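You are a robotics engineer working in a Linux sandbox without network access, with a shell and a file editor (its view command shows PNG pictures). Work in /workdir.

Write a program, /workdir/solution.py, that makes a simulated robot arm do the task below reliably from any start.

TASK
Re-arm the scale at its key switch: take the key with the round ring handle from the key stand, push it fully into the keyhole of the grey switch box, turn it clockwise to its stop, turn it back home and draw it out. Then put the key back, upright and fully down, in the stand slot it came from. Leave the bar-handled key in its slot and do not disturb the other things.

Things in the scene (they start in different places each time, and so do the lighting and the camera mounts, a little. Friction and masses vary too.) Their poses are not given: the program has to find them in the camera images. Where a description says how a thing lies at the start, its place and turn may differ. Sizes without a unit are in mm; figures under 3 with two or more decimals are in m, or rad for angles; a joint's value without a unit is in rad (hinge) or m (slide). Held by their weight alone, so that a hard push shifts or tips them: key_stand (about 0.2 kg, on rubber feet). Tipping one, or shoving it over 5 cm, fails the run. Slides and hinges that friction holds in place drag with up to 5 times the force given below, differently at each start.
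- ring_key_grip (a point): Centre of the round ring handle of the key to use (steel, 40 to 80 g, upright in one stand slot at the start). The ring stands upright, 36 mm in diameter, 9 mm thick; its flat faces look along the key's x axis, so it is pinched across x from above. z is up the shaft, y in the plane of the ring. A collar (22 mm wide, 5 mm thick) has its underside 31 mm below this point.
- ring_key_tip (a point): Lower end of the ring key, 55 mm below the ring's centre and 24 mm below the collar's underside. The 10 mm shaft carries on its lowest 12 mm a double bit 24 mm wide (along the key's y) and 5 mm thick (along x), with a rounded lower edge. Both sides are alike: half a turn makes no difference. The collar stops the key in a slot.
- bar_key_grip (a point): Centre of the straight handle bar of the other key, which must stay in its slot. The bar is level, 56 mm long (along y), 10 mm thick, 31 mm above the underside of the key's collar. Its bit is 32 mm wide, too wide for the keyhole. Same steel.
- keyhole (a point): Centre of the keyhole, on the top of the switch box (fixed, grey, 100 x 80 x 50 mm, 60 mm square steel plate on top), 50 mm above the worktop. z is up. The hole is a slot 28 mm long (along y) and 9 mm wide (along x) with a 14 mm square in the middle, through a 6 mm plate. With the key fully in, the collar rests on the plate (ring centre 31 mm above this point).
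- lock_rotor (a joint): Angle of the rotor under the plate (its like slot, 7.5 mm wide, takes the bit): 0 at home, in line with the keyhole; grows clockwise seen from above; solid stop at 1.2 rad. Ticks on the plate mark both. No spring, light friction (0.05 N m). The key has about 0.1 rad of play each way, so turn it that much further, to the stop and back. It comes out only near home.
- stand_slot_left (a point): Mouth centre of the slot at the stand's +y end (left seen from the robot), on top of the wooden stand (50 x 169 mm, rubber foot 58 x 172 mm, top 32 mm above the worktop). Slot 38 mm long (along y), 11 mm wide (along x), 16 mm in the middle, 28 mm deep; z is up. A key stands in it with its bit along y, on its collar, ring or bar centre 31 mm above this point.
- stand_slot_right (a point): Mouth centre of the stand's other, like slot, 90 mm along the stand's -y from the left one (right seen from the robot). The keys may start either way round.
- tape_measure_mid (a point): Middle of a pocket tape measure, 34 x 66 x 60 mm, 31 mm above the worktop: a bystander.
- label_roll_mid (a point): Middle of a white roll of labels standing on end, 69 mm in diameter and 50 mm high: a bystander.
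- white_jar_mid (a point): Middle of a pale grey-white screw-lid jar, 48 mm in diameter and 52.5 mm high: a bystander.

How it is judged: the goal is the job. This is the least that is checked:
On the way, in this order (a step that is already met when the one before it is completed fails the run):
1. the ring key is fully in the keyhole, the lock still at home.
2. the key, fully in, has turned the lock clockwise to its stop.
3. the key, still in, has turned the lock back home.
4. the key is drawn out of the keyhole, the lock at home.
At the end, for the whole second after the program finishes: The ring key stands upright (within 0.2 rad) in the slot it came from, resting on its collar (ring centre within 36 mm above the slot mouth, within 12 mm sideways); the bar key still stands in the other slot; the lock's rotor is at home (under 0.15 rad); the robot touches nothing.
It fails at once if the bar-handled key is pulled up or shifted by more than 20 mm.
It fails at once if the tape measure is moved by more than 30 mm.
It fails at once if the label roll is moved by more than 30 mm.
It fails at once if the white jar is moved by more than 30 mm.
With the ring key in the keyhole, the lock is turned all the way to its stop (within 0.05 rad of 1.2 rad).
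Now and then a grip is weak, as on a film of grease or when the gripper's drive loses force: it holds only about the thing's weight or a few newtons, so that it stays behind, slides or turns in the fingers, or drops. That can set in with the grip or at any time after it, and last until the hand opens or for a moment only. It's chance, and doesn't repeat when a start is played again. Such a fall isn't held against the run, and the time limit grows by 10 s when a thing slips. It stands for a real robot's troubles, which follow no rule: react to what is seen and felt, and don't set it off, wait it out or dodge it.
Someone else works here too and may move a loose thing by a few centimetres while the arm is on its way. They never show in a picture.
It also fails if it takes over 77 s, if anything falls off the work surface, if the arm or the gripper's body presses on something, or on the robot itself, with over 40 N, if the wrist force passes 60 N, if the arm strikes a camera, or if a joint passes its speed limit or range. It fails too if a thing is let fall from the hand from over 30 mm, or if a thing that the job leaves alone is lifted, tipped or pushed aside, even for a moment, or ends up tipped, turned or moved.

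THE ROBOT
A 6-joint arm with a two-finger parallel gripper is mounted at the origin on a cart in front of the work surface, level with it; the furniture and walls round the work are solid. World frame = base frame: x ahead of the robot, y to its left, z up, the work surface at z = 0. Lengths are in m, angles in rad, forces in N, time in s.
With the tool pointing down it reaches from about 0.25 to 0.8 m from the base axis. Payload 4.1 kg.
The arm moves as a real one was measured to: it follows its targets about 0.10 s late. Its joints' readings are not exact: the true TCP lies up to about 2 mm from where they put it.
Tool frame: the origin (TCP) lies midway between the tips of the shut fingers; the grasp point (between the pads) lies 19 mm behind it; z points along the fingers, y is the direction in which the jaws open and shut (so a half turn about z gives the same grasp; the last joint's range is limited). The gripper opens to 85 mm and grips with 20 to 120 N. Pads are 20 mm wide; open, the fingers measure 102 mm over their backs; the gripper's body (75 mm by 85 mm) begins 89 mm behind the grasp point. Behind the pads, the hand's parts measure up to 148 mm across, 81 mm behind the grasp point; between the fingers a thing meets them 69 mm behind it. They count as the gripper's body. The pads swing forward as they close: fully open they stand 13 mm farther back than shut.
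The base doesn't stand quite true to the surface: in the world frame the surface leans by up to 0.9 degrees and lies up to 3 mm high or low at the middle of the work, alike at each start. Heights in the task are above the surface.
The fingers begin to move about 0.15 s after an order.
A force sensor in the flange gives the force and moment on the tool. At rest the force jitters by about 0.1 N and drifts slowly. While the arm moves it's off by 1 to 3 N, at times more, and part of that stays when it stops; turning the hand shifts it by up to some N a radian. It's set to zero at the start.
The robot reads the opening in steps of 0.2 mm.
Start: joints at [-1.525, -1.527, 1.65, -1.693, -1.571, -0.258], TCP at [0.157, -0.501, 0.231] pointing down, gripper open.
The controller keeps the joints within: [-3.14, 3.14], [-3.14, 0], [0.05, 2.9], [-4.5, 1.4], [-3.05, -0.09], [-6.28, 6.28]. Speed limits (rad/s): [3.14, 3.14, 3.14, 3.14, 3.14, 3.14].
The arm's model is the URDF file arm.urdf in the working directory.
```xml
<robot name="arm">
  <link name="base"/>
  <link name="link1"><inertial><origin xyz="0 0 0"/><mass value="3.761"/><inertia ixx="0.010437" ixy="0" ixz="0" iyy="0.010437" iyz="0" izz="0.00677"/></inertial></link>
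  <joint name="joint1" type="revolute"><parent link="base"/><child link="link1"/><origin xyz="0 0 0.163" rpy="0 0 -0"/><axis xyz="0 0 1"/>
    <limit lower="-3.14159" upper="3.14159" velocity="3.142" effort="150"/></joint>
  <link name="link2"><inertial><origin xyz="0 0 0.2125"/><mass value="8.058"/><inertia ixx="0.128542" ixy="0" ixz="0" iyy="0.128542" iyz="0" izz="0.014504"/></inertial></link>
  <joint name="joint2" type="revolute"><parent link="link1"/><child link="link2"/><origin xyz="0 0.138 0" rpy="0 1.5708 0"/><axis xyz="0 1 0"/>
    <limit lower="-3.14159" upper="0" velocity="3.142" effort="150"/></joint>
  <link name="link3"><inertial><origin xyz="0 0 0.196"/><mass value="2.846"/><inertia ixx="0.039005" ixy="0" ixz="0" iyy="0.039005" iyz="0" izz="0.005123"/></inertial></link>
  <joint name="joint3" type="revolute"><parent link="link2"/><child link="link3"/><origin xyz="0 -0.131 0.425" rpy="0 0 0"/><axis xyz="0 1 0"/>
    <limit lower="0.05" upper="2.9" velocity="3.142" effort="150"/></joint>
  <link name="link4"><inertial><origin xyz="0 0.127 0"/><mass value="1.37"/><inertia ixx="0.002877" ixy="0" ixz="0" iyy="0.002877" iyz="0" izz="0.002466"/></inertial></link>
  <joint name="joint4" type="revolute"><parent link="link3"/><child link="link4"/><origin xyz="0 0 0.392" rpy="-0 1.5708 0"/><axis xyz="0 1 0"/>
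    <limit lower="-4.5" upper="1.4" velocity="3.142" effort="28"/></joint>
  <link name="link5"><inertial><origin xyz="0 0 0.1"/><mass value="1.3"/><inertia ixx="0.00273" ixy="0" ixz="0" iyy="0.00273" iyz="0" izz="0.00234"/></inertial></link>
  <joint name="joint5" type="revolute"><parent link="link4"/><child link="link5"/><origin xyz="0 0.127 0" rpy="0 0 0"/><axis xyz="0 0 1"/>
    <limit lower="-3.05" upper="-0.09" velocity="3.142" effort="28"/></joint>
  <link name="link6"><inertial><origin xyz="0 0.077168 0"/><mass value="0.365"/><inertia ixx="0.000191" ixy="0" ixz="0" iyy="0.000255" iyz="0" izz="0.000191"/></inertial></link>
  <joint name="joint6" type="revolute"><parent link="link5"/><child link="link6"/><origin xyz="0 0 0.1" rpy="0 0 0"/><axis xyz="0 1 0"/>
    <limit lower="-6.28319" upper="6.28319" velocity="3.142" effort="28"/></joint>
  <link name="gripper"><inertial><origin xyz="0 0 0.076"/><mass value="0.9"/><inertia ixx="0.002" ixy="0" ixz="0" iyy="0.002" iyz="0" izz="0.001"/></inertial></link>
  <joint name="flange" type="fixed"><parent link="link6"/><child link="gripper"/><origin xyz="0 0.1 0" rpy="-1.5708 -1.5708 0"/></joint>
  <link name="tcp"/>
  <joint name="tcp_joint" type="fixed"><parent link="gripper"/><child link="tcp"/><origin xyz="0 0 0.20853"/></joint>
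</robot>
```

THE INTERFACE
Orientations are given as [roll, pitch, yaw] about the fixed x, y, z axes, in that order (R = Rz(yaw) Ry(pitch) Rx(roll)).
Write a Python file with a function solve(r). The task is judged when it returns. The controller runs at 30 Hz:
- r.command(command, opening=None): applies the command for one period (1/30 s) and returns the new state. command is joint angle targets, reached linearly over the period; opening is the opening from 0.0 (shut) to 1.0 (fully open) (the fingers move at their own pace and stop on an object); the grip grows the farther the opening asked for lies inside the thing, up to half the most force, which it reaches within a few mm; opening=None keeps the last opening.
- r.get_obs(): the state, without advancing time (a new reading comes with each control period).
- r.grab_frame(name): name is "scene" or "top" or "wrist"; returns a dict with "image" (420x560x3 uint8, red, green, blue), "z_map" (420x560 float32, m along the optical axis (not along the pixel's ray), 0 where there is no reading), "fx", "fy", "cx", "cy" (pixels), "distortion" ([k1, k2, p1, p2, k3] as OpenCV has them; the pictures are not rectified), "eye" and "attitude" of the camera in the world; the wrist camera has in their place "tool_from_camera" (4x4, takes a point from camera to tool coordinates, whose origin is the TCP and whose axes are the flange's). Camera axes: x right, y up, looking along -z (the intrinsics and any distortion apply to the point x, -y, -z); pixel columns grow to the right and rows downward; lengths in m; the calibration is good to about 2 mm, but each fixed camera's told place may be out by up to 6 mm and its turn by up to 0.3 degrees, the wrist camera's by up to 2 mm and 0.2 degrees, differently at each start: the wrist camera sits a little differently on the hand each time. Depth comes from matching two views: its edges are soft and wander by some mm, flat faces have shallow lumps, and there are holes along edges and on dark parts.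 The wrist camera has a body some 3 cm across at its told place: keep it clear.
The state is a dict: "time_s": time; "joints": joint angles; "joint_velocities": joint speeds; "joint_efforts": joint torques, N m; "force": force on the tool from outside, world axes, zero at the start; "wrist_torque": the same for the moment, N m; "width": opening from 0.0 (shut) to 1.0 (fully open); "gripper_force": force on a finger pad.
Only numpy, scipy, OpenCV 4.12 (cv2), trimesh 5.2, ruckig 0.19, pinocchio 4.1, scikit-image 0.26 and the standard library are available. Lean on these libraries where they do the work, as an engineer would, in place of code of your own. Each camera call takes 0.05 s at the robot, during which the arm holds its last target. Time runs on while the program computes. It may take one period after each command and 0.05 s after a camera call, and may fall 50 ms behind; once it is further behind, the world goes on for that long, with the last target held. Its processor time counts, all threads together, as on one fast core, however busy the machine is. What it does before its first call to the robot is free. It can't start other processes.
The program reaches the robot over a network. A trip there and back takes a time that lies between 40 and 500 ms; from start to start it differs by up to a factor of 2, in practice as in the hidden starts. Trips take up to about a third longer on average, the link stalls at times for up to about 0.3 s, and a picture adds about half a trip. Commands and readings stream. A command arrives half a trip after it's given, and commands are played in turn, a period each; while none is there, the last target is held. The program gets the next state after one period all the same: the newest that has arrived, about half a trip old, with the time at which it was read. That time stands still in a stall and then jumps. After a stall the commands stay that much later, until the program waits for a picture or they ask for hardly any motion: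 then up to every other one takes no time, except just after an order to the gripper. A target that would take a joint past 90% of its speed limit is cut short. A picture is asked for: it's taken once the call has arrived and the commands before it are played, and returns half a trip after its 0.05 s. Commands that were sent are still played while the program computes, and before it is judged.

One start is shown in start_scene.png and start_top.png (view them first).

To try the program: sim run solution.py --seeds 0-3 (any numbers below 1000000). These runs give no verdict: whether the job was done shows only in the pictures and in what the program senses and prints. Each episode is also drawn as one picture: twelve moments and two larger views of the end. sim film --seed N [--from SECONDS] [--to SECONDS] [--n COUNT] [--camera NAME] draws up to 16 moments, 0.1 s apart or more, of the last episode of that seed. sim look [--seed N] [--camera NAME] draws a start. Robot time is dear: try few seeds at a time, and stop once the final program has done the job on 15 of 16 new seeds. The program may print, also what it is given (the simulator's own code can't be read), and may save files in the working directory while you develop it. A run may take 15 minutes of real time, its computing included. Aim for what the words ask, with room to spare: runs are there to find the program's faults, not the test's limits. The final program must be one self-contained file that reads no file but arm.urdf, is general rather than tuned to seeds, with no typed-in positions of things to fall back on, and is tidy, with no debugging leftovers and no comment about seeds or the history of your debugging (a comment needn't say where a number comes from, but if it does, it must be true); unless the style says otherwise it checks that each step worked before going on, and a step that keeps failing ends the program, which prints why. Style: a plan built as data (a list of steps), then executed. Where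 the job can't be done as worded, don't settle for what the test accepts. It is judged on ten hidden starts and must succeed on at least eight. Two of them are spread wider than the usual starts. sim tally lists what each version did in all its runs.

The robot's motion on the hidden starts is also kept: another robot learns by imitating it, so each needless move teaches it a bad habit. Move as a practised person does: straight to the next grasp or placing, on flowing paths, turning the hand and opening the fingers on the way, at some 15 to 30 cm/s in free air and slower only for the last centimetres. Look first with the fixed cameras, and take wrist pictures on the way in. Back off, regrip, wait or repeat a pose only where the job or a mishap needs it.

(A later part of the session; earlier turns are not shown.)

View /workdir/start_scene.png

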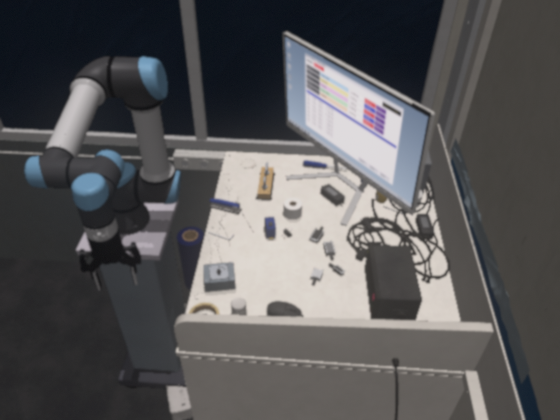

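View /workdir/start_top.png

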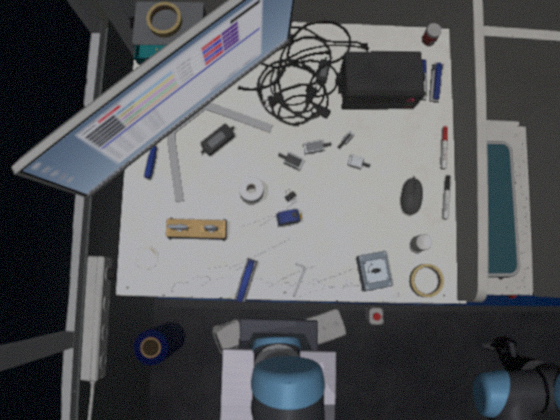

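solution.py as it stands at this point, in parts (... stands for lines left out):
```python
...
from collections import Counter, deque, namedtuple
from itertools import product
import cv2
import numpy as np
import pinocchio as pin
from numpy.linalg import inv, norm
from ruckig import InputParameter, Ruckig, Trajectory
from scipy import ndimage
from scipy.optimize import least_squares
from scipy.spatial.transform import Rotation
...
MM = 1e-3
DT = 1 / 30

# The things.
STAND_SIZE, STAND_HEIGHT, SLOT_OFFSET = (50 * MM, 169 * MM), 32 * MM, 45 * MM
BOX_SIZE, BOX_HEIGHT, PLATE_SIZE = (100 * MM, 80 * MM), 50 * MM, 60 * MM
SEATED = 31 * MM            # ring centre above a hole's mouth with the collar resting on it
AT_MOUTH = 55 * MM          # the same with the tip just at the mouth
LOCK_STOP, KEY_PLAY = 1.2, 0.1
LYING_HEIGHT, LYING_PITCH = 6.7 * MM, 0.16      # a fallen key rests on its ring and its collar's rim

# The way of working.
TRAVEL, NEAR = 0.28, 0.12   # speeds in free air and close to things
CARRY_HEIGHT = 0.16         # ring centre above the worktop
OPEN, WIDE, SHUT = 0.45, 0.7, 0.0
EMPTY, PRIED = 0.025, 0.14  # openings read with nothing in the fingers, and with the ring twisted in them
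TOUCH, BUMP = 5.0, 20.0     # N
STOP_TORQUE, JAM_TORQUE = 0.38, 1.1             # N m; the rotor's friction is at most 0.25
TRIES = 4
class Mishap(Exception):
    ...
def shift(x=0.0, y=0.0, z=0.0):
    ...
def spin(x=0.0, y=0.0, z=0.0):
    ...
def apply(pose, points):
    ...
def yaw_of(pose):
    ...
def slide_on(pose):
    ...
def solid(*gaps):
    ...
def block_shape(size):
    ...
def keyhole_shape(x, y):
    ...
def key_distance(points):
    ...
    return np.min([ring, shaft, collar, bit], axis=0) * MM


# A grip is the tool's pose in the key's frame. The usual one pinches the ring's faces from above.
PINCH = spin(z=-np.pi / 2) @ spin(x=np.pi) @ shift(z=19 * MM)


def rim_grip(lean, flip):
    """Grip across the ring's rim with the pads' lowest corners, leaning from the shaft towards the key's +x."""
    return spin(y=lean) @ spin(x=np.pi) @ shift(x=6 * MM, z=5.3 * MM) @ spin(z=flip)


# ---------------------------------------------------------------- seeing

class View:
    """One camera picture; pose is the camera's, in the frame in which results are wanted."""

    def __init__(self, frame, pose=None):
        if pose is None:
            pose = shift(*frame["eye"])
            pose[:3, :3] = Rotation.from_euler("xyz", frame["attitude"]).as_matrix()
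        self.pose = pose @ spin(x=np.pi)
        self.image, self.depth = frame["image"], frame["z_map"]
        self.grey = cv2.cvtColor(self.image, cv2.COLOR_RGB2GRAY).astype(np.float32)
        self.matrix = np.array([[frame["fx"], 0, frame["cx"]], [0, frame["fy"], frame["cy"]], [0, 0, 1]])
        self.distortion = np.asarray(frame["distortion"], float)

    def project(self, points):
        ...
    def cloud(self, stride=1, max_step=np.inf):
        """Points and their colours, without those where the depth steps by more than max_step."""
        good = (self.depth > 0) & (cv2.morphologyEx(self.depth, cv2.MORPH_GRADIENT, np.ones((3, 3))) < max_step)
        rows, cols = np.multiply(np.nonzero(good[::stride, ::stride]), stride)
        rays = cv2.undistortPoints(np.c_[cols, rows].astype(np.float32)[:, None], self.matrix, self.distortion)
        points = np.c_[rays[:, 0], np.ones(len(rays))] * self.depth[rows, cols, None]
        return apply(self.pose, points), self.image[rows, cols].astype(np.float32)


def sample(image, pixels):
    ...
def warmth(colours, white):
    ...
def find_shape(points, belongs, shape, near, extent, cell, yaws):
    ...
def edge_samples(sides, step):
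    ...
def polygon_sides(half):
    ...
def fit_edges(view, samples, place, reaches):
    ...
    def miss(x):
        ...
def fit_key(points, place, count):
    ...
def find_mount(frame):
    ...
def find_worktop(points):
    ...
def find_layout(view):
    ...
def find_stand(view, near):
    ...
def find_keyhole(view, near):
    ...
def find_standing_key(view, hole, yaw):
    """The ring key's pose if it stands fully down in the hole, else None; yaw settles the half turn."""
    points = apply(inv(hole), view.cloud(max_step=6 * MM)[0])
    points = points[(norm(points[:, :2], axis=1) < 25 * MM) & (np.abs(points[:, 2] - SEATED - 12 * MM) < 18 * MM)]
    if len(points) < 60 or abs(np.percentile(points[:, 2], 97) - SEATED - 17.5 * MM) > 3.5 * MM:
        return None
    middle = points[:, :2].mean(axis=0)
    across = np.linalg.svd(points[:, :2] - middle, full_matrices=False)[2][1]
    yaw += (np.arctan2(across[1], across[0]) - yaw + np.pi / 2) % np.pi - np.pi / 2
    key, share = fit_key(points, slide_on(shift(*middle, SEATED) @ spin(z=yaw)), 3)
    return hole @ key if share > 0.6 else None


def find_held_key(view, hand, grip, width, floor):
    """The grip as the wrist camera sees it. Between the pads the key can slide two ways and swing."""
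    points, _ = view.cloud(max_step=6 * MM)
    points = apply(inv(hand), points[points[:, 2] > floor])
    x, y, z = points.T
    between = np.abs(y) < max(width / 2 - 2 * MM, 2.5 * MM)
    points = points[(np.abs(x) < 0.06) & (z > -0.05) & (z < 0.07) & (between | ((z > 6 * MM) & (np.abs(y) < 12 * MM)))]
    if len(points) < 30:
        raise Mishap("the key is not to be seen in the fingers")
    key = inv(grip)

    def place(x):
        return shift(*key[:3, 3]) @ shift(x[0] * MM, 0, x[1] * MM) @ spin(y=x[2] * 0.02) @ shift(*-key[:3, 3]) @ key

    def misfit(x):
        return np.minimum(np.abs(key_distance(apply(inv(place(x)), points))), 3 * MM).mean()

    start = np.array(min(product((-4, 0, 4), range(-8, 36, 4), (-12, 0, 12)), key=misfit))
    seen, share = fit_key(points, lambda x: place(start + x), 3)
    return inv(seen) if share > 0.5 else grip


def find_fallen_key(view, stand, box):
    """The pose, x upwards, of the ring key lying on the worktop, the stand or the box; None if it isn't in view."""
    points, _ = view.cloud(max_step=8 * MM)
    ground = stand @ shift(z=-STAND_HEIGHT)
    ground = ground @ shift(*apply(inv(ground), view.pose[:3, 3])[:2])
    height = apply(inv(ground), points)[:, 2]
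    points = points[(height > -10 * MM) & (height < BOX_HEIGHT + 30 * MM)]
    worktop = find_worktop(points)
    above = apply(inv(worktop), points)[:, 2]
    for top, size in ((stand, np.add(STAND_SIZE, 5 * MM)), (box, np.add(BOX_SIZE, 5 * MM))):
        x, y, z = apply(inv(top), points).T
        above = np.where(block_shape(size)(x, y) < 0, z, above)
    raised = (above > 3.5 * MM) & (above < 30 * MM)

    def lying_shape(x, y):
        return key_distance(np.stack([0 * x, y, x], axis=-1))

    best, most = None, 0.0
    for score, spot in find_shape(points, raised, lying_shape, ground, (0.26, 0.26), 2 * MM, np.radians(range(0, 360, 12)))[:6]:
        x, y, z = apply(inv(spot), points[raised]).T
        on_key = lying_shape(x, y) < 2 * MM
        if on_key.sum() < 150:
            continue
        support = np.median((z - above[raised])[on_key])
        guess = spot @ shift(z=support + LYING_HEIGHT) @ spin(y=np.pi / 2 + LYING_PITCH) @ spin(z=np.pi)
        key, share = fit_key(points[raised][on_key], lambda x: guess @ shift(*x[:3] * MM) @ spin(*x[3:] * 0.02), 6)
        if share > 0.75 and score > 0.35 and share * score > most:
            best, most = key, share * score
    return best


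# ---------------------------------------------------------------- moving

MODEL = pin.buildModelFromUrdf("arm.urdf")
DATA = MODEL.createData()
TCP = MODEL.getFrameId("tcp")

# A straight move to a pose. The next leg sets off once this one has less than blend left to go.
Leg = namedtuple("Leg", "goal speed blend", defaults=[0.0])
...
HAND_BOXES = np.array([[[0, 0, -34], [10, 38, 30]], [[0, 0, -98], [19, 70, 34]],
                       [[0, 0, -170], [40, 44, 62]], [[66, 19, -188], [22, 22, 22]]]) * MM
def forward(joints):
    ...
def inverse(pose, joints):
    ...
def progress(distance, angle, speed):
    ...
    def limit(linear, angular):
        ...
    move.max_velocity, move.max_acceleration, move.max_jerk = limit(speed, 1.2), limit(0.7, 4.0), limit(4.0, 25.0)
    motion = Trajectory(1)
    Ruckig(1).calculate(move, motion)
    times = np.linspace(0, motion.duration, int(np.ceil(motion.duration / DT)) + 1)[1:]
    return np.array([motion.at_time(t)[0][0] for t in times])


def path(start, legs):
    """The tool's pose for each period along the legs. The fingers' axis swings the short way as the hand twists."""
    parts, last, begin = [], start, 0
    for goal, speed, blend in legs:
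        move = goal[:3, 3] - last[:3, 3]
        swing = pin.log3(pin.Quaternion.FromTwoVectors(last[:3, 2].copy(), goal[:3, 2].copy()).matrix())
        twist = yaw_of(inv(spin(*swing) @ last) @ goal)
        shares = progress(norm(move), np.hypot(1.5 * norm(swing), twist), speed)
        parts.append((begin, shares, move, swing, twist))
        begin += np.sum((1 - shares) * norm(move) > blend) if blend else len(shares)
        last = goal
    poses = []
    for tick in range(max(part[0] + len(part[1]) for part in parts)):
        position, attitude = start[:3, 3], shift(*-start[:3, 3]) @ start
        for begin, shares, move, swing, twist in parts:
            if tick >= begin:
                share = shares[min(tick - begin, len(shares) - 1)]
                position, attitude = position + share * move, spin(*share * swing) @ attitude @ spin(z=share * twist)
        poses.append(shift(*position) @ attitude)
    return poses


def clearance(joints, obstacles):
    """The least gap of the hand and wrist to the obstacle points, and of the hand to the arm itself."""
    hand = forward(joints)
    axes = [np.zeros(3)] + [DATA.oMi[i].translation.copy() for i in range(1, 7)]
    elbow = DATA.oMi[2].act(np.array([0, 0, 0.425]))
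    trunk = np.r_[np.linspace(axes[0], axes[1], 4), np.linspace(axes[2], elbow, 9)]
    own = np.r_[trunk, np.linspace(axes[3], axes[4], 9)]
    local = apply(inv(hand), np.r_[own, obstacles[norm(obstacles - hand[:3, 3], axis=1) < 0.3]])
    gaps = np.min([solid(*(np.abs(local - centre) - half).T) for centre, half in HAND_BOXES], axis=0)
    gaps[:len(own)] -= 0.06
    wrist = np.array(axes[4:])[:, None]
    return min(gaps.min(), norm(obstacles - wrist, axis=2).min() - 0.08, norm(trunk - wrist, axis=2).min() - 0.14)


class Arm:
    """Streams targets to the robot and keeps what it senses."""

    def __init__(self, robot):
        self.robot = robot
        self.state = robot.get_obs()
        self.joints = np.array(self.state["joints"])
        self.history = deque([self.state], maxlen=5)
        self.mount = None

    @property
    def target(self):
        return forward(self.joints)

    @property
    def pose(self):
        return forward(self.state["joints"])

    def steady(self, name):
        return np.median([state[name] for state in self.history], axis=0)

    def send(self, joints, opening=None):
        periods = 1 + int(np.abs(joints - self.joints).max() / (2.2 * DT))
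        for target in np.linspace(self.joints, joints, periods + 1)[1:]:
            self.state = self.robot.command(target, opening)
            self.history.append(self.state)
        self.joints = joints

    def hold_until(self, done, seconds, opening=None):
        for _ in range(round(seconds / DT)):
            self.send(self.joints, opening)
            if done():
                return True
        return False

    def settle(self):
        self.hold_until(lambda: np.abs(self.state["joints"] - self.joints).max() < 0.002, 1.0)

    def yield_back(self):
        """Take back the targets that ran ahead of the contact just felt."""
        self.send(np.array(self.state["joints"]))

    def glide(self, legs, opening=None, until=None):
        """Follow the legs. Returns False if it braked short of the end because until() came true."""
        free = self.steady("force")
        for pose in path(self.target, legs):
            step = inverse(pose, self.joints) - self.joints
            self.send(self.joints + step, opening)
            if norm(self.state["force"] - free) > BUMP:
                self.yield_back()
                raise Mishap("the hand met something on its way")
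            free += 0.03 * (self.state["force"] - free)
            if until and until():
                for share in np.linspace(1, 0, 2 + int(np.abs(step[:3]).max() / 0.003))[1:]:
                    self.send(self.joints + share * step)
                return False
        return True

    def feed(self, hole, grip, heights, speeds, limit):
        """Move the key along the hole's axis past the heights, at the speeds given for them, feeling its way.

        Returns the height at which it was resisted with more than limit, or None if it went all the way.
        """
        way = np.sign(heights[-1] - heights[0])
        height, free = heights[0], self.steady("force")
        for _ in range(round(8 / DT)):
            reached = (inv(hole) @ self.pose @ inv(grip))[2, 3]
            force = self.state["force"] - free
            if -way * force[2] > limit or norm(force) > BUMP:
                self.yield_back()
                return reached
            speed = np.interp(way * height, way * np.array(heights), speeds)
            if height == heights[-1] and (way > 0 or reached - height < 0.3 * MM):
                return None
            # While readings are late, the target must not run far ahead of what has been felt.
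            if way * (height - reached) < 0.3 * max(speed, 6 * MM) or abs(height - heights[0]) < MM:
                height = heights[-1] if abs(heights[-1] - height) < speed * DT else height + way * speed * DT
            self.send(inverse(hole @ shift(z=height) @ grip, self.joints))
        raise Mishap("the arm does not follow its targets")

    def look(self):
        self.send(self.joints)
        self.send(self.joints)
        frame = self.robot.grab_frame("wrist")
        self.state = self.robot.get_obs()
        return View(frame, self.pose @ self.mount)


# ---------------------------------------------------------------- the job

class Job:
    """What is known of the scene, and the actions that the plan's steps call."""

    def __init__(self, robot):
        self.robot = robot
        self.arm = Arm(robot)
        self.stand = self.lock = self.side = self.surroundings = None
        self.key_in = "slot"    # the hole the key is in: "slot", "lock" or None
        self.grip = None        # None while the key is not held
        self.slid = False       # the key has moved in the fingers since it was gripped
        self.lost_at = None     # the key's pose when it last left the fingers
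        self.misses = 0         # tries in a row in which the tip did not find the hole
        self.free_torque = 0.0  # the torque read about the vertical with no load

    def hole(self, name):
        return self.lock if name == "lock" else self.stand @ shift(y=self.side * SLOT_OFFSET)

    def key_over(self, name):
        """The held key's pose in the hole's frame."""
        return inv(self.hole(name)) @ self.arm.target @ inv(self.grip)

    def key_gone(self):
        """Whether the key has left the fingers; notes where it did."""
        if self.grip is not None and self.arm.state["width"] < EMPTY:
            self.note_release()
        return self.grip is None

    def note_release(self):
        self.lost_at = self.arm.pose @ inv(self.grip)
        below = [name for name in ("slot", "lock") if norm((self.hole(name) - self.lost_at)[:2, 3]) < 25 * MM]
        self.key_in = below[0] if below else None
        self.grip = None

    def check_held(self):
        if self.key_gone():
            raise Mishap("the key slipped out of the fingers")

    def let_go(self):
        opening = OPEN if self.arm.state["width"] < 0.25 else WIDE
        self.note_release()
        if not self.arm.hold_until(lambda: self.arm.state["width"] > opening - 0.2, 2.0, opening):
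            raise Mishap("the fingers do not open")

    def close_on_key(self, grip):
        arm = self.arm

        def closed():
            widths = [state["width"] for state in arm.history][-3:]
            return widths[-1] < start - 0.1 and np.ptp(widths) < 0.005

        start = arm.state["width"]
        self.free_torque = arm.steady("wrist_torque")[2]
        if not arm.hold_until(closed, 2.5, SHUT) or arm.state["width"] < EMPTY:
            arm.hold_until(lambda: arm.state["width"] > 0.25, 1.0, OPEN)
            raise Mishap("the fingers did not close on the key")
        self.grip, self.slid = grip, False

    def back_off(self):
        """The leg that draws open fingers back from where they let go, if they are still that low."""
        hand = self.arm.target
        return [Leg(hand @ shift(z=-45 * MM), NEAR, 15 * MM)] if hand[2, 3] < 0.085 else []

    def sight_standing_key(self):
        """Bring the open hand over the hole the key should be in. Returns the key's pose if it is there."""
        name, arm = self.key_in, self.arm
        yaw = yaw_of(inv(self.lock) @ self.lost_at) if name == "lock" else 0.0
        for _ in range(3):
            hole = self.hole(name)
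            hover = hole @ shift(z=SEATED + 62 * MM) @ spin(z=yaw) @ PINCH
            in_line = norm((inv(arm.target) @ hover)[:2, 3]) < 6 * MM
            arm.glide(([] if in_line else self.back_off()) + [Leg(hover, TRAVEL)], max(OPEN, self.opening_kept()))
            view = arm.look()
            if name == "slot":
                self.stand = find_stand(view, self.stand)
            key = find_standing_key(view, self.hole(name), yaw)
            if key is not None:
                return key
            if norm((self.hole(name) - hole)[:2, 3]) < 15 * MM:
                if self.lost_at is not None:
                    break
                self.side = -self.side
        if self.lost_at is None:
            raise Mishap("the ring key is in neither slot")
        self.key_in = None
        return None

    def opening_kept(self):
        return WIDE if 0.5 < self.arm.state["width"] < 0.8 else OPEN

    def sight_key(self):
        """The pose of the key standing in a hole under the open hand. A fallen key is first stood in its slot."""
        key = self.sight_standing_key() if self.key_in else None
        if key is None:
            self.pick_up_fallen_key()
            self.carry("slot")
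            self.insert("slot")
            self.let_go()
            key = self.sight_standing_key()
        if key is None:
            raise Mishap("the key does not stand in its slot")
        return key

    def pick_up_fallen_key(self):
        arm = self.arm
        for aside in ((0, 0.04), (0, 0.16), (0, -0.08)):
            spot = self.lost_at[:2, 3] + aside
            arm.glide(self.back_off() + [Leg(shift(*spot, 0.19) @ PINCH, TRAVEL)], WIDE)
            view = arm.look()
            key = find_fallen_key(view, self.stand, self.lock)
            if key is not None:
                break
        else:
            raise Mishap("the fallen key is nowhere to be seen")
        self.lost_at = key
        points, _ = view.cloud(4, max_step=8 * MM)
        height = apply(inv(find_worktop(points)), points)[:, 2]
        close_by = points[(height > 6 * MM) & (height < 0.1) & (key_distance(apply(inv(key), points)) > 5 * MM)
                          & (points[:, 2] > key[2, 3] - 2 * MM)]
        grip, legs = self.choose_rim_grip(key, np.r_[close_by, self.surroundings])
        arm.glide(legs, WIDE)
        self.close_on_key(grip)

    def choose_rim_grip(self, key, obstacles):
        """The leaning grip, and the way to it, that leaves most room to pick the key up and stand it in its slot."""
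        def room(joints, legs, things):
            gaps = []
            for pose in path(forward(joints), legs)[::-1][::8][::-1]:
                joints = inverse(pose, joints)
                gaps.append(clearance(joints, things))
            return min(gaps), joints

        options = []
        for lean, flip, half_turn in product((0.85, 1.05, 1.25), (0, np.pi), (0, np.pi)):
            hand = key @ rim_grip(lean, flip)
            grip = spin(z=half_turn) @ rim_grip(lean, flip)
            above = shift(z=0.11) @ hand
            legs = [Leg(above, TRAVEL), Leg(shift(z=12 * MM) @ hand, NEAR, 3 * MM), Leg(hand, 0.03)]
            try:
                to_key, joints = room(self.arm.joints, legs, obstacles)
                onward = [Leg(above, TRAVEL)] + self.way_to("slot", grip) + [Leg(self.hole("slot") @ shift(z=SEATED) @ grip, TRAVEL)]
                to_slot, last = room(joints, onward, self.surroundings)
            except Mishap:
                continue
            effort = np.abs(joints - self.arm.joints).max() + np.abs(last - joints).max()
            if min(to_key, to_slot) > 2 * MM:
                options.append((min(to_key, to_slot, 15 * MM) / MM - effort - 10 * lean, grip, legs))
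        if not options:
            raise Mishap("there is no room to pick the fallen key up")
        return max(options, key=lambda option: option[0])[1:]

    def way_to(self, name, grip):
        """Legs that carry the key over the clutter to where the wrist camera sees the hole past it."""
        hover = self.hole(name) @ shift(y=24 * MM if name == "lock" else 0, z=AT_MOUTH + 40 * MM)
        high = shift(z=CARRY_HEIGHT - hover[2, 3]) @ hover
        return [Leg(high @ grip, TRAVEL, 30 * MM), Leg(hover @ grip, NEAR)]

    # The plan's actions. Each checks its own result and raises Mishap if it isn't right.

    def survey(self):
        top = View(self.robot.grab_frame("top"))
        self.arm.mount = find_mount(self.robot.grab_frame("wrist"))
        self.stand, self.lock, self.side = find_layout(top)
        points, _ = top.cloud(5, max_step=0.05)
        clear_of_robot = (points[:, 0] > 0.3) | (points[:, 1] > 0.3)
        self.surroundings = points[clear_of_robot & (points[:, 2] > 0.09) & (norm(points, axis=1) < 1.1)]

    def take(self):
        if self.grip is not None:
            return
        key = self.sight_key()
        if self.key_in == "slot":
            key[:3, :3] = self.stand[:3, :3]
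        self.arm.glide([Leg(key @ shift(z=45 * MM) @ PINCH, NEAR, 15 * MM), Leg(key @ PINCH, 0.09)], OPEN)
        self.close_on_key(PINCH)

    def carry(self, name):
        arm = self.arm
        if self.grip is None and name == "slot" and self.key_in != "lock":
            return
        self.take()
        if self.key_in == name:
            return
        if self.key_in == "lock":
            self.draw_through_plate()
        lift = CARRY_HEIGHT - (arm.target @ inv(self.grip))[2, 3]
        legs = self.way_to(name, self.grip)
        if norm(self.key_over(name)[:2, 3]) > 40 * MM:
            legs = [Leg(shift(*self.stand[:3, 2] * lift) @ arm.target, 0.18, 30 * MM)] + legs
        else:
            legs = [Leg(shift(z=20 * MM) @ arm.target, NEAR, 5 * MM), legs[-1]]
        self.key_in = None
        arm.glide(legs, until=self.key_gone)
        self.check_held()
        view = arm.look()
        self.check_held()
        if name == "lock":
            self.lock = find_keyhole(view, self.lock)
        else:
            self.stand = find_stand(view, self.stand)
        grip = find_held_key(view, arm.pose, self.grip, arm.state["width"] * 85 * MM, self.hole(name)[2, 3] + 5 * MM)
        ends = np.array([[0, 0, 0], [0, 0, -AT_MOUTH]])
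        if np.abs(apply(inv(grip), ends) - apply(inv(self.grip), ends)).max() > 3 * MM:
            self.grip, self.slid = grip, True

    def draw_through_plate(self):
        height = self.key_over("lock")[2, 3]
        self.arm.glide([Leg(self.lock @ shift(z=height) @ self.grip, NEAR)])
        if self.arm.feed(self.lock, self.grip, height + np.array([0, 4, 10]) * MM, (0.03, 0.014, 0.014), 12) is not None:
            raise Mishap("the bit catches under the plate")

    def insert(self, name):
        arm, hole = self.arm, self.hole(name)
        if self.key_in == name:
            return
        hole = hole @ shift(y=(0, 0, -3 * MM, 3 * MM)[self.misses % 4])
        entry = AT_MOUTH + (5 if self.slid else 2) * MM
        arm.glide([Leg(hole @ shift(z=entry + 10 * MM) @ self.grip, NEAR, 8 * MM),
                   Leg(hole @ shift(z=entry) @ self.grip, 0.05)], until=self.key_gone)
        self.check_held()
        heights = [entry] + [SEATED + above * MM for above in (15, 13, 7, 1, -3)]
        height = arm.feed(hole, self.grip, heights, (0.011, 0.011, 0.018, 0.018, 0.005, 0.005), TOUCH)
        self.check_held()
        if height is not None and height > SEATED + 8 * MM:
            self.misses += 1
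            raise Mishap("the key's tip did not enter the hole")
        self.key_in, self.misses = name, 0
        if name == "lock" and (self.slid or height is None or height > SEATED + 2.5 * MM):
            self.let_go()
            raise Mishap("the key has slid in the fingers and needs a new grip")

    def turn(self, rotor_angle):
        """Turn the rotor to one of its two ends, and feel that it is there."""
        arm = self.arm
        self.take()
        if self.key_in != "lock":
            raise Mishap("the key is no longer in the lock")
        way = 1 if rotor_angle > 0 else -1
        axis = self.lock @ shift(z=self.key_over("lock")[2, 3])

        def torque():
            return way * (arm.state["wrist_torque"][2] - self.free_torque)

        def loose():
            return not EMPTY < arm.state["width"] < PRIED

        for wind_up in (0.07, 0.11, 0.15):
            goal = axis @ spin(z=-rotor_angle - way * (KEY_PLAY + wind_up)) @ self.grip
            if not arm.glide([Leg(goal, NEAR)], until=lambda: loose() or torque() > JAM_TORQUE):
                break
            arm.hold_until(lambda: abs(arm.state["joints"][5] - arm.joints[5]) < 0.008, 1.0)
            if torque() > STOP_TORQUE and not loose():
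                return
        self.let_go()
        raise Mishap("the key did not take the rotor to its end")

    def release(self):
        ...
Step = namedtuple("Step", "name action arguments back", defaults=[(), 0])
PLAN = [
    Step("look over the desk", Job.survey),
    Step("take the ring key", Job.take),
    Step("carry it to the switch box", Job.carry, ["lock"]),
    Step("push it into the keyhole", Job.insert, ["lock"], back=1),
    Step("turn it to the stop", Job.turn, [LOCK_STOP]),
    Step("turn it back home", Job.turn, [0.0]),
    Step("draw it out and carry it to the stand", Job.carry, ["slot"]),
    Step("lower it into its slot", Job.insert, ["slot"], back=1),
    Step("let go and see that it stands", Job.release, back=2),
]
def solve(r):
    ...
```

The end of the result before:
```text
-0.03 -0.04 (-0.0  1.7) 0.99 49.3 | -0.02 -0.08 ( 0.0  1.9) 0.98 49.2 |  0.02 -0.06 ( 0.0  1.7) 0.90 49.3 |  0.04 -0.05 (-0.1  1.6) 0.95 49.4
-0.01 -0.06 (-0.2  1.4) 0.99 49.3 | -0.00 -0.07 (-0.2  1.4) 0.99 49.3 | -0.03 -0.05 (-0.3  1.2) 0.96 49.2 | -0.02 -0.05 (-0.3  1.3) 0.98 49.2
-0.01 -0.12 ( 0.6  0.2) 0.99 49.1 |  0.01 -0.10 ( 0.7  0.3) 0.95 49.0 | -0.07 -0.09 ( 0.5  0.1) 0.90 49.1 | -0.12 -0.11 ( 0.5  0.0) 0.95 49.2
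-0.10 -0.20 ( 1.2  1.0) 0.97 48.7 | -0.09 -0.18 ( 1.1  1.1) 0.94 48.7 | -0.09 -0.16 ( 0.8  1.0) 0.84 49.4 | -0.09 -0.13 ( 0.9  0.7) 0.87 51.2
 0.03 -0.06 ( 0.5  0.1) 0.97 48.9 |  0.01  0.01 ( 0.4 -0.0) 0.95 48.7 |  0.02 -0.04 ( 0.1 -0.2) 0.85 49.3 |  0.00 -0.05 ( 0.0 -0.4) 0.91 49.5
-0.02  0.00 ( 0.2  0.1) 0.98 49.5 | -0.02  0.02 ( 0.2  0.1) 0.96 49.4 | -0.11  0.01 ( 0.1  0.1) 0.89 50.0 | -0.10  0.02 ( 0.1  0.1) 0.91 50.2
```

```bash
cd /workdir; python3 - <<'E'
s=open('solution.py').read()
def rep(a,b):
    global s
    assert s.count(a)==1,a
    s=s.replace(a,b)
rep('''    yaw += (np.arctan2(across[1], across[0]) - yaw + np.pi / 2) % np.pi - np.pi / 2
    key, share = fit_key(points, slide_on(shift(*middle, SEATED) @ spin(z=yaw)), 3)
''','''    turned = (np.arctan2(across[1], across[0]) - yaw + np.pi / 2) % np.pi - np.pi / 2
    if abs(turned) > 0.2:
        yaw += turned
    key, share = fit_key(points, lambda x: shift(*middle + x * MM, SEATED) @ spin(z=yaw), 2)
''')
rep("else None; yaw settles the half turn.","else None. The expected yaw holds unless clearly off.")
rep('''        if self.key_in == "slot":
            key[:3, :3] = self.stand[:3, :3]
''','')
rep('''    return inv(seen) if share > 0.5 else grip
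''','''    if norm(pin.log3((seen @ grip)[:3, :3])) < 0.08:    # a swing this small is within the depth's noise
        seen, share = fit_key(points, lambda x: place(np.r_[start[:2] + x, 0]), 2)
    return inv(seen) if share > 0.5 else grip
''')
rep("(0.07, 0.11, 0.15)","(0.08, 0.12, 0.16)")
rep('''def path(start, legs):
    """The tool's pose for each period along the legs. The fingers' axis swings the short way as the hand twists."""
''','''def swing_and_twist(start, goal):
    """The turn between two tool poses, as a swing of the fingers' axis and a twist about it."""
    swing = pin.log3(pin.Quaternion.FromTwoVectors(start[:3, 2].copy(), goal[:3, 2].copy()).matrix())
    return swing, yaw_of(inv(spin(*swing) @ start) @ goal)


def path(start, legs):
    """The tool's pose for each period along the legs. The hand twists the way that doesn't wind the wrist up."""
''')
rep('''        swing = pin.log3(pin.Quaternion.FromTwoVectors(last[:3, 2].copy(), goal[:3, 2].copy()).matrix())
        twist = yaw_of(inv(spin(*swing) @ last) @ goal)
''','''        swing, twist = swing_and_twist(last, goal)
        unwound = swing_and_twist(PINCH, goal)[1] - swing_and_twist(PINCH, last)[1]
        twist += 2 * np.pi * round((unwound - twist) / (2 * np.pi))
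''')
rep('''        heights = [entry] + [SEATED + above * MM for above in (15, 13, 7, 1, -3)]
        height = arm.feed(hole, self.grip, heights, (0.011, 0.011, 0.018, 0.018, 0.005, 0.005), TOUCH)
''','''        entered = AT_MOUTH - (9 if name == "lock" else 4) * MM      # in the lock, the tip must also find the rotor
        heights = (entry, entered, entered - 2 * MM, SEATED + 7 * MM, SEATED + MM, SEATED - 3 * MM)
        height = arm.feed(hole, self.grip, heights, (0.011, 0.011, 0.02, 0.02, 0.005, 0.005), TOUCH)
''')
open('solution.py','w').write(s)
E
cat > inj.py <<'E'

# harness: loosen the fingers at a chosen moment. (step index, ticks after its start, opening, ticks)
import os
_cur={'i':-1,'n':0,'fired':False}
def _w2(i,st):
    def f(job,*a):
        _cur.update(i=i,n=0); st.action(job,*a)
    return st._replace(action=f)
PLAN=[_w2(i,s) for i,s in enumerate(PLAN)]
_ff=find_fallen_key
def find_fallen_key(*a):
    r=_ff(*a);print('fallen',None if r is None else (r[:3,3]*1e3,r[:3,2]*10,r[:3,1]*10));return r
_s0=solve
class _Inj:
    def __init__(s,r):s.r=r;s.c=None;s.left=0
    def get_obs(s):return s.r.get_obs()
    def grab_frame(s,n):
        f=s.r.grab_frame(n)
        if n=='top' and s.c is None:
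            k=round(f['eye'][0]*1e5);s.c=CASES.get(k) or DEFAULT[k%len(DEFAULT)];print('CASE',s.c)
        return f
    def command(s,q,opening=None):
        _cur['n']+=1
        if not _cur['fired'] and (_cur['i'],_cur['n'])==s.c[:2]:_cur['fired']=True;s.left=s.c[3]+1
        if s.left:
            s.left-=1
            if opening is None: opening=s.c[2] if s.left else 0.
            else: s.left=0
        return s.r.command(q,opening)
def solve(r):_s0(_Inj(r))
E
(cat solution.py dbg.py inj.py; echo "CASES={37746:(2,38,.14,8),37719:(2,1,.13,14),36379:(6,10,.13,36),37898:(6,75,.14,8)}"; cat rec.py) > dev.py; sim run dev.py --seeds 0-3
```

```text
seed 0: ran (13.71 s, 1.92 s of it while the program computed)
  peaks (forces smoothed over 0.04 s; joint_speed as a share of its limit): {'wrist_N': 3.41, 'joint_speed': 0.31}
  printed:
    CASE (2, 38, 0.14, 8)
    [survey 0.0s w=85.0 g=0 Tz=0.00  ] standing [441.9 262.3  32.8] (array([1.4, 0.4]), 0.0) [take 5.9s w=6.2 g=62 Tz=-0.00 h=31.0 yaw=-0.00 ] 8.0 s, 'carry it to the switch box': the key slipped out of the fingers
    fallen (array([432.4,   9.3,  22.1]), array([ 0.8, -9.9,  1.4]), array([-1.4,  1.3,  9.8]))
    9.4 s, 'carry it to the switch box': there is no room to pick the fallen key up
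    fallen (array([430.4,   7. ,  21.7]), array([ 0.4, -9.9,  1.4]), array([-2.1, -1.5, -9.7]))
    11.0 s, 'carry it to the switch box': there is no room to pick the fallen key up
    fallen (array([431.9,   7.2,  21.5]), array([ 0.7, -9.9,  1.4]), array([-0.5,  1.3,  9.9]))
    12.0 s, 'carry it to the switch box': there is no room to pick the fallen key up
    Giving up: 'carry it to the switch box' failed 4 times.
    d/r_37746.pkl
seed 1: ran (29.57 s, 0.97 s of it while the program computed)
  peaks (forces smoothed over 0.04 s; joint_speed as a share of its limit): {'wrist_N': 13.55, 'joint_speed': 0.38}
  printed:
    CASE (2, 1, 0.13, 14)
    [survey 0.0s w=85.0 g=0 Tz=0.00  ] standing [446.1 277.2  30.4] (array([-0.2,  0.1]), 0.0) [take 6.1s w=6.2 g=63 Tz=-0.01 h=31.0 yaw=-0.00 ] 6.9 s, 'carry it to the switch box': the key slipped out of the fingers
    standing [444.4 277.2  30.3] (array([ 2.1, -0.6]), 0.0) held [0.2 0.1 0.2 0.1] [carry 12.3s w=6.2 g=62 Tz=-0.00  ] [insert 15.5s w=6.2 g=63 Tz=-0.00 h=31.4 yaw=0.00 ] [turn 17.3s w=6.2 g=63 Tz=0.49 h=31.4 yaw=-1.38 ] [turn 19.2s w=6.2 g=64 Tz=-0.59 h=31.4 yaw=0.18 ] held [0.1 0.2 0.1 0.2] [carry 23.5s w=6.2 g=62 Tz=-0.01  ] [insert 26.6s w=6.2 g=63 Tz=-0.02 h=31.1 yaw=0.00 ] standing [445.1 277.2  30.7] (array([ 0.9, -0.1]), -0.0) [release 28.1s w=38.3 g=0 Tz=0.01  ] Done: the lock was turned to its stop and back, and the ring key stands in its slot.
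    d/r_37719.pkl
seed 2: ran (26.12 s, 1.0 s of it while the program computed)
  peaks (forces smoothed over 0.04 s; joint_speed as a share of its limit): {'wrist_N': 11.54, 'joint_speed': 0.38}
  printed:
    CASE (6, 10, 0.13, 36)
    [survey 0.0s w=85.0 g=0 Tz=0.00  ] standing [451.7 244.8  29.9] (array([0.1, 1. ]), -0.0) [take 6.3s w=6.4 g=63 Tz=0.01 h=31.0 yaw=-0.00 ] held [-0.4 -0.3 -0.4 -0.3] [carry 9.2s w=6.4 g=62 Tz=0.01  ] [insert 12.5s w=6.4 g=63 Tz=-0.00 h=31.5 yaw=-0.00 ] [turn 14.2s w=6.4 g=63 Tz=0.55 h=31.5 yaw=-1.38 ] [turn 16.0s w=6.4 g=63 Tz=-0.54 h=31.5 yaw=0.18 ] held [-0.8 16.5 -0.8 16.5] [carry 20.4s w=4.7 g=62 Tz=0.01  SLID] [insert 23.3s w=4.7 g=63 Tz=0.01 h=32.2 yaw=-0.00 SLID] standing [451.7 244.8  30.1] (array([0.3, 0.9]), -0.0) [release 24.6s w=38.3 g=0 Tz=0.02  SLID] Done: the lock was turned to its stop and back, and the ring key stands in its slot.
    d/r_36379.pkl
seed 3: ran (20.78 s, 0.48 s of it while the program computed)
  peaks (forces smoothed over 0.04 s; joint_speed as a share of its limit): {'wrist_N': 12.53, 'joint_speed': 0.38}
  printed:
    CASE (6, 75, 0.14, 8)
    [survey 0.0s w=85.0 g=0 Tz=0.01  ] standing [478.1 237.9  30.9] (array([0.7, 1.1]), 0.0) [take 5.9s w=6.2 g=63 Tz=0.01 h=31.0 yaw=-0.00 ] held [-0.2  0.2 -0.2  0.2] [carry 9.1s w=6.2 g=62 Tz=-0.00  ] [insert 12.3s w=6.2 g=63 Tz=0.00 h=31.9 yaw=0.00 ] [turn 14.0s w=6.2 g=63 Tz=0.55 h=31.9 yaw=-1.38 ] [turn 16.1s w=6.2 g=63 Tz=-0.53 h=31.9 yaw=0.18 ] 19.4 s, 'draw it out and carry it to the stand': the key slipped out of the fingers
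    [carry 19.4s w=0.0 g=0 Tz=0.00  ] Traceback (most recent call last):
      File "/workdir/dev.py", line 911, in solve
        try: _solve(R)
             ~~~~~~^^^
      File "/workdir/dev.py", line 897, in solve
        def solve(r):_s0(_Inj(r))
                     ~~~^^^^^^^^^
      File "/workdir/dev.py", line 842, in solve
        step.action(job, *step.arguments)
        ~~~~~~~~~~~^^^^^^^^^^^^^^^^^^^^^^
      File "/workdir/dev.py", line 874, in f
        _cur.update(i=i,n=0); st.action(job,*a)
                              ~~~~~~~~~^^^^^^^^
      File "/workdir/dev.py", line 856, in f
        st.action(job,*a); s=job.arm.state; x=''
        ~~~~~~~~~^^^^^^^^
      File "/workdir/dev.py", line 773, in insert
        arm.glide([Leg(hole @ shift(z=entry + 10 * MM) @ self.grip, NEAR, 8 * MM),
                       ~~~~~~~~~~~~~~~~~~~~~~~~~~~~~~~~^~~~~~~~~~~
    ValueError: matmul: Input operand 1 does not have enough dimensions (has 0, gufunc core with signature (n?,k),(k,m?)->(n?,m?) requires 1)
    
    d/r_37898.pkl
seed 0 drawn, picture: /workdir/pics/film_24_0.png
seed 1 drawn, picture: /workdir/pics/film_24_1.png
seed 2 drawn, picture: /workdir/pics/film_24_2.png
seed 3 drawn, picture: /workdir/pics/film_24_3.png
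4 run
```

```bash
cd /workdir; cp d/r_37746.pkl d/drop0.pkl; python3 -c "
import pickle,cv2,numpy as np
p=pickle.load(open('d/drop0.pkl','rb'))['pics']
a=cv2.resize(p[3][1]['image'][...,::-1],(1200,900),interpolation=cv2.INTER_CUBIC)
b=cv2.imread('pics/film_24_3.png')[675:]
cv2.imwrite('a.png',np.vstack([a,b]))"
```

View /workdir/a.png

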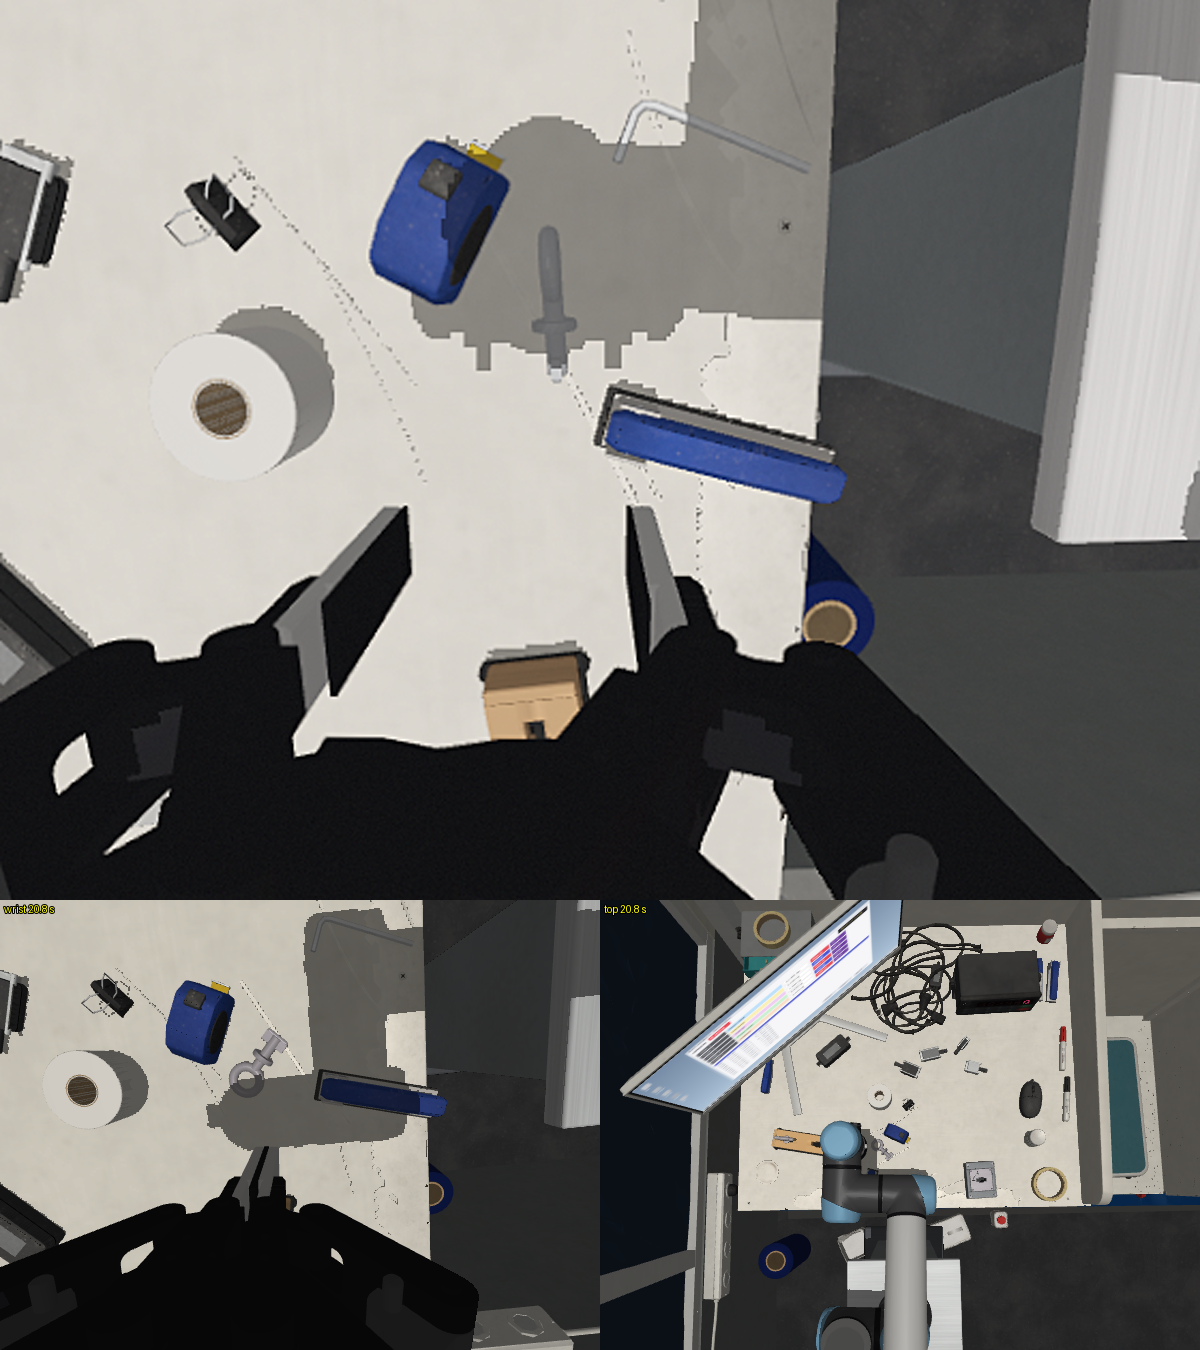

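```bash
cd /workdir; python3 - <<'E'
s=open('solution.py').read()
def rep(a,b):
    global s
    assert s.count(a)==1,a
    s=s.replace(a,b)
def between(a,b,new):
    global s
    i=s.index(a);j=s.index(b,i);s=s[:i]+new+s[j:]
rep('''LYING_HEIGHT, LYING_PITCH = 6.7 * MM, 0.16      # a fallen key rests on its ring and its collar's rim
''','''# A fallen key lies flat or on edge: (ring centre's height, the tip's rise, roll about the shaft).
RESTS = ((6.7 * MM, 0.16, 0.0), (18 * MM, -0.12, np.pi / 2))
''')
between("def rim_grip","# ---------------------------------------------------------------- seeing",'''def leaning_grip(key, lean):
    """Grip on the ring of a key lying at this pose, the hand leaning up from the shaft's line by lean.

    A key on edge is pinched across the ring's faces, a flat one across its rim with the pads' lowest corners.
    """
    quarter = round(np.arctan2(key[2, 1], key[2, 0]) / (np.pi / 2))
    depth = shift(z=12 * MM) if quarter % 2 else shift(x=6 * MM, z=5.3 * MM)
    return spin(z=quarter * np.pi / 2) @ spin(y=lean) @ spin(x=np.pi) @ depth


''')
rep("The pose, x upwards, of the ring","The pose of the ring")
between("    raised = (above","# ---------------------------------------------------------------- moving",'''    raised = (above > 3.5 * MM) & (above < 42 * MM)
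    best, most = None, 0.0
    for rest_height, rise, roll in RESTS:
        lying = spin(y=np.pi / 2) @ spin(z=roll)

        def outline(x, y):
            return key_distance(apply(inv(lying), np.stack([x, y, 0 * x], axis=-1))) - MM

        yaws = np.radians(range(0, 360, 12))
        for score, spot in find_shape(points, raised, outline, ground, (0.24, 0.24), 2 * MM, yaws)[:4]:
            x, y, z = apply(inv(spot), points[raised & sharp]).T
            on_key = outline(x, y) < 3 * MM
            if score < 0.3 or on_key.sum() < 100:
                continue
            support = np.median((z - above[raised & sharp])[on_key])
            guess = spot @ shift(z=support + rest_height) @ spin(y=rise) @ lying
            key, share = fit_key(points[raised & sharp][on_key],
                                 lambda x: guess @ shift(*x[:3] * MM) @ spin(*x[3:] * 0.02), 6)
            if share > 0.75 and share * score > most:
                best, most = key, share * score
    return best


''')
rep('''    points, _ = view.cloud(max_step=8 * MM)
    ground =''','''    points, _ = view.cloud()
    sharp = view.steps[view.depth > 0] < 8 * MM
    ground =''')
rep('''    points = points[(height > -10 * MM) & (height < BOX_HEIGHT + 30 * MM)]
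''','''    low = (height > -10 * MM) & (height < BOX_HEIGHT + 42 * MM)
    points, sharp = points[low], sharp[low]
''')
rep("(cv2.morphologyEx(self.depth, cv2.MORPH_GRADIENT, np.ones((3, 3))) < max_step)","(self.steps < max_step)")
rep('''        self.grey =''','''        self.steps = cv2.morphologyEx(self.depth, cv2.MORPH_GRADIENT, np.ones((3, 3)))
        self.grey =''')
s=s.replace("choose_rim_grip","choose_leaning_grip")
rep('''            hand = key @ rim_grip(lean, flip)
            grip = spin(z=half_turn) @ rim_grip(lean, flip)
''','''            hand = key @ leaning_grip(key, lean) @ spin(z=flip)
            grip = spin(z=half_turn) @ inv(key) @ hand
''')
rep('''        below = [name for name in ("slot", "lock") if norm((self.hole(name) - self.lost_at)[:2, 3]) < 25 * MM]
        self.key_in = below[0] if below else None
        self.grip = None
''','''        self.key_in, self.grip, self.pinched = self.hole_near(self.lost_at), None, False
''')
rep('''    def key_over(''','''    def hole_near(self, key):
        return next((name for name in ("slot", "lock") if norm((self.hole(name) - key)[:2, 3]) < 50 * MM), None)

    def key_over(''')
rep('''        self.slid = False  ''','''        self.pinched = False    # the key was gripped from above, as it must be to turn it
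        self.slid = False  ''')
rep('''            self.pick_up_fallen_key()
            self.carry("slot")
''','''            if self.grip is None:
                self.pick_up_fallen_key()
            self.bring_over("slot")
''')
rep('''            raise Mishap("the fallen key is nowhere''','''            self.key_in = self.hole_near(self.lost_at)
            raise Mishap("the fallen key is nowhere''')
rep("        self.lost_at = key\n","")
i=s.index("    def take(self):");j=s.index("    def insert(")
body=s[s.index('        if self.key_in == "lock":\n            self.draw_through'):j]
s=s[:i]+'''    def take(self):
        if not self.pinched:
            self.pinch(self.sight_key())

    def carry(self, name):
        if not self.pinched:
            key = self.sight_key()
            if self.key_in == name == "slot":
                return
            self.pinch(key)
        if self.key_in != name:
            self.bring_over(name)

'''+s[j:]
rep("    # The plan's actions.",'''    def pinch(self, key):
        self.arm.glide([Leg(key @ shift(z=45 * MM) @ PINCH, NEAR, 15 * MM), Leg(key @ PINCH, 0.09)], OPEN)
        self.close_on_key(PINCH)
        self.pinched = True

    def bring_over(self, name):
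        """Carry the held key to above the hole, and see there just where the hole and the key are."""
        arm = self.arm
'''+body+"    # The plan's actions.")
between("    def settle(","    def yield_back","")
open('solution.py','w').write(s)
E
(cat solution.py dbg.py inj.py; echo "CASES={37746:(2,38,.14,8),37719:(2,45,.14,8),36379:(2,25,.14,8),37898:(6,75,.14,8)}"; cat rec.py) > dev.py; sim run dev.py --seeds 0-3
```

```text
seed 0: ran (13.9 s, 2.79 s of it while the program computed)
  peaks (forces smoothed over 0.04 s; joint_speed as a share of its limit): {'wrist_N': 3.27, 'joint_speed': 0.31}
  printed:
    CASE (2, 38, 0.14, 8)
    [survey 0.0s w=85.0 g=0 Tz=0.00  ] standing [441.9 262.3  32.9] (array([-0.2,  1. ]), 0.0) [take 6.0s w=6.2 g=62 Tz=-0.00 h=31.0 yaw=-0.00 ] 8.1 s, 'carry it to the switch box': the key slipped out of the fingers
    fallen (array([429.9,  11.9,  21.4]), array([-1.3, -9.8,  1.2]), array([1.5, 1. , 9.8]))
    9.4 s, 'carry it to the switch box': there is no room to pick the fallen key up
    fallen (array([431.2,  11.6,  21.4]), array([-1. , -9.9,  1.2]), array([1.1, 1.1, 9.9]))
    10.6 s, 'carry it to the switch box': there is no room to pick the fallen key up
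    fallen (array([437.9,  66. ,  11. ]), array([ 1.6,  9.5, -2.8]), array([2.9, 2.2, 9.3]))
    11.8 s, 'carry it to the switch box': there is no room to pick the fallen key up
    Giving up: 'carry it to the switch box' failed 4 times.
    d/r_37746.pkl
seed 1: ran (13.44 s, 2.27 s of it while the program computed)
  peaks (forces smoothed over 0.04 s; joint_speed as a share of its limit): {'wrist_N': 3.58, 'joint_speed': 0.32}
  printed:
    CASE (2, 45, 0.14, 8)
    [survey 0.0s w=85.0 g=0 Tz=0.00  ] standing [446.1 277.2  30.3] (array([0.2, 0. ]), 0.0) [take 6.2s w=6.2 g=63 Tz=-0.03 h=31.0 yaw=-0.00 ] 8.4 s, 'carry it to the switch box': the key slipped out of the fingers
    fallen (array([573.8, 146.4,   4.7]), array([ 2.3,  9.6, -1.6]), array([-9.7,  2.3, -0.2]))
    9.7 s, 'carry it to the switch box': there is no room to pick the fallen key up
    fallen (array([573.9, 146.4,   4.8]), array([ 2.3,  9.6, -1.6]), array([-9.7,  2.3, -0.3]))
    10.5 s, 'carry it to the switch box': there is no room to pick the fallen key up
    fallen (array([574.1, 147.2,   4.9]), array([ 2.3,  9.6, -1.6]), array([-9.7,  2.4,  0. ]))
    11.4 s, 'carry it to the switch box': there is no room to pick the fallen key up
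    Giving up: 'carry it to the switch box' failed 4 times.
    d/r_37719.pkl
seed 2: ran (13.19 s, 2.39 s of it while the program computed)
  peaks (forces smoothed over 0.04 s; joint_speed as a share of its limit): {'wrist_N': 3.19, 'joint_speed': 0.34}
  printed:
    CASE (2, 25, 0.14, 8)
    [survey 0.0s w=85.0 g=0 Tz=0.00  ] standing [452.7 244.6  29.9] (array([-0.7,  1.3]), -0.0) [take 6.0s w=6.4 g=63 Tz=0.00 h=31.0 yaw=-0.00 ] 7.7 s, 'carry it to the switch box': the key slipped out of the fingers
    fallen (array([512.2, 113.8,   4.6]), array([ 6.8, -7.2, -1.5]), array([ 7.3,  6.9, -0.2]))
    9.1 s, 'carry it to the switch box': there is no room to pick the fallen key up
    fallen (array([512.4, 113.7,   4.7]), array([ 6.8, -7.2, -1.5]), array([ 7.3,  6.8, -0. ]))
    10.0 s, 'carry it to the switch box': there is no room to pick the fallen key up
    fallen (array([512.1, 114. ,   4.8]), array([ 6.8, -7.2, -1.5]), array([ 7.2,  6.9, -0.2]))
    11.2 s, 'carry it to the switch box': there is no room to pick the fallen key up
    Giving up: 'carry it to the switch box' failed 4 times.
    d/r_36379.pkl
seed 3: ran (36.99 s, 1.8 s of it while the program computed)
  peaks (forces smoothed over 0.04 s; joint_speed as a share of its limit): {'wrist_N': 11.88, 'joint_speed': 0.45}
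  printed:
    CASE (6, 75, 0.14, 8)
    [survey 0.0s w=85.0 g=0 Tz=0.01  ] standing [478.3 238.9  30.9] (array([0.6, 0.5]), 0.0) [take 5.9s w=6.2 g=63 Tz=0.01 h=31.0 yaw=0.00 ] held [0.2 0.3 0.2 0.3] [carry 9.0s w=6.2 g=62 Tz=-0.00  ] [insert 12.2s w=6.2 g=63 Tz=-0.01 h=31.8 yaw=0.00 ] [turn 13.9s w=6.2 g=63 Tz=0.52 h=31.8 yaw=-1.38 ] [turn 16.0s w=6.2 g=63 Tz=-0.54 h=31.8 yaw=0.18 ] 19.3 s, 'draw it out and carry it to the stand': the key slipped out of the fingers
    fallen (array([470.1,  78. ,   7. ]), array([ 5.7,  8.1, -1.6]), array([-8.2,  5.8, -0.1]))
    held [1.1 2.9 1.1 2.9] standing [478.3 238.9  30.9] (array([-1.6, -1.2]), 0.0) [carry 34.8s w=59.5 g=0 Tz=0.01  ] [insert 34.8s w=59.5 g=0 Tz=0.01  ] standing [478.3 238.9  30.8] (array([-1.9, -1.5]), 0.0) [release 35.5s w=59.5 g=0 Tz=-0.00  ] Done: the lock was turned to its stop and back, and the ring key stands in its slot.
    d/r_37898.pkl
seed 0 drawn, picture: /workdir/pics/film_28_0.png
seed 1 drawn, picture: /workdir/pics/film_28_1.png
seed 2 drawn, picture: /workdir/pics/film_28_2.png
seed 3 drawn, picture: /workdir/pics/film_28_3.png
4 run
```

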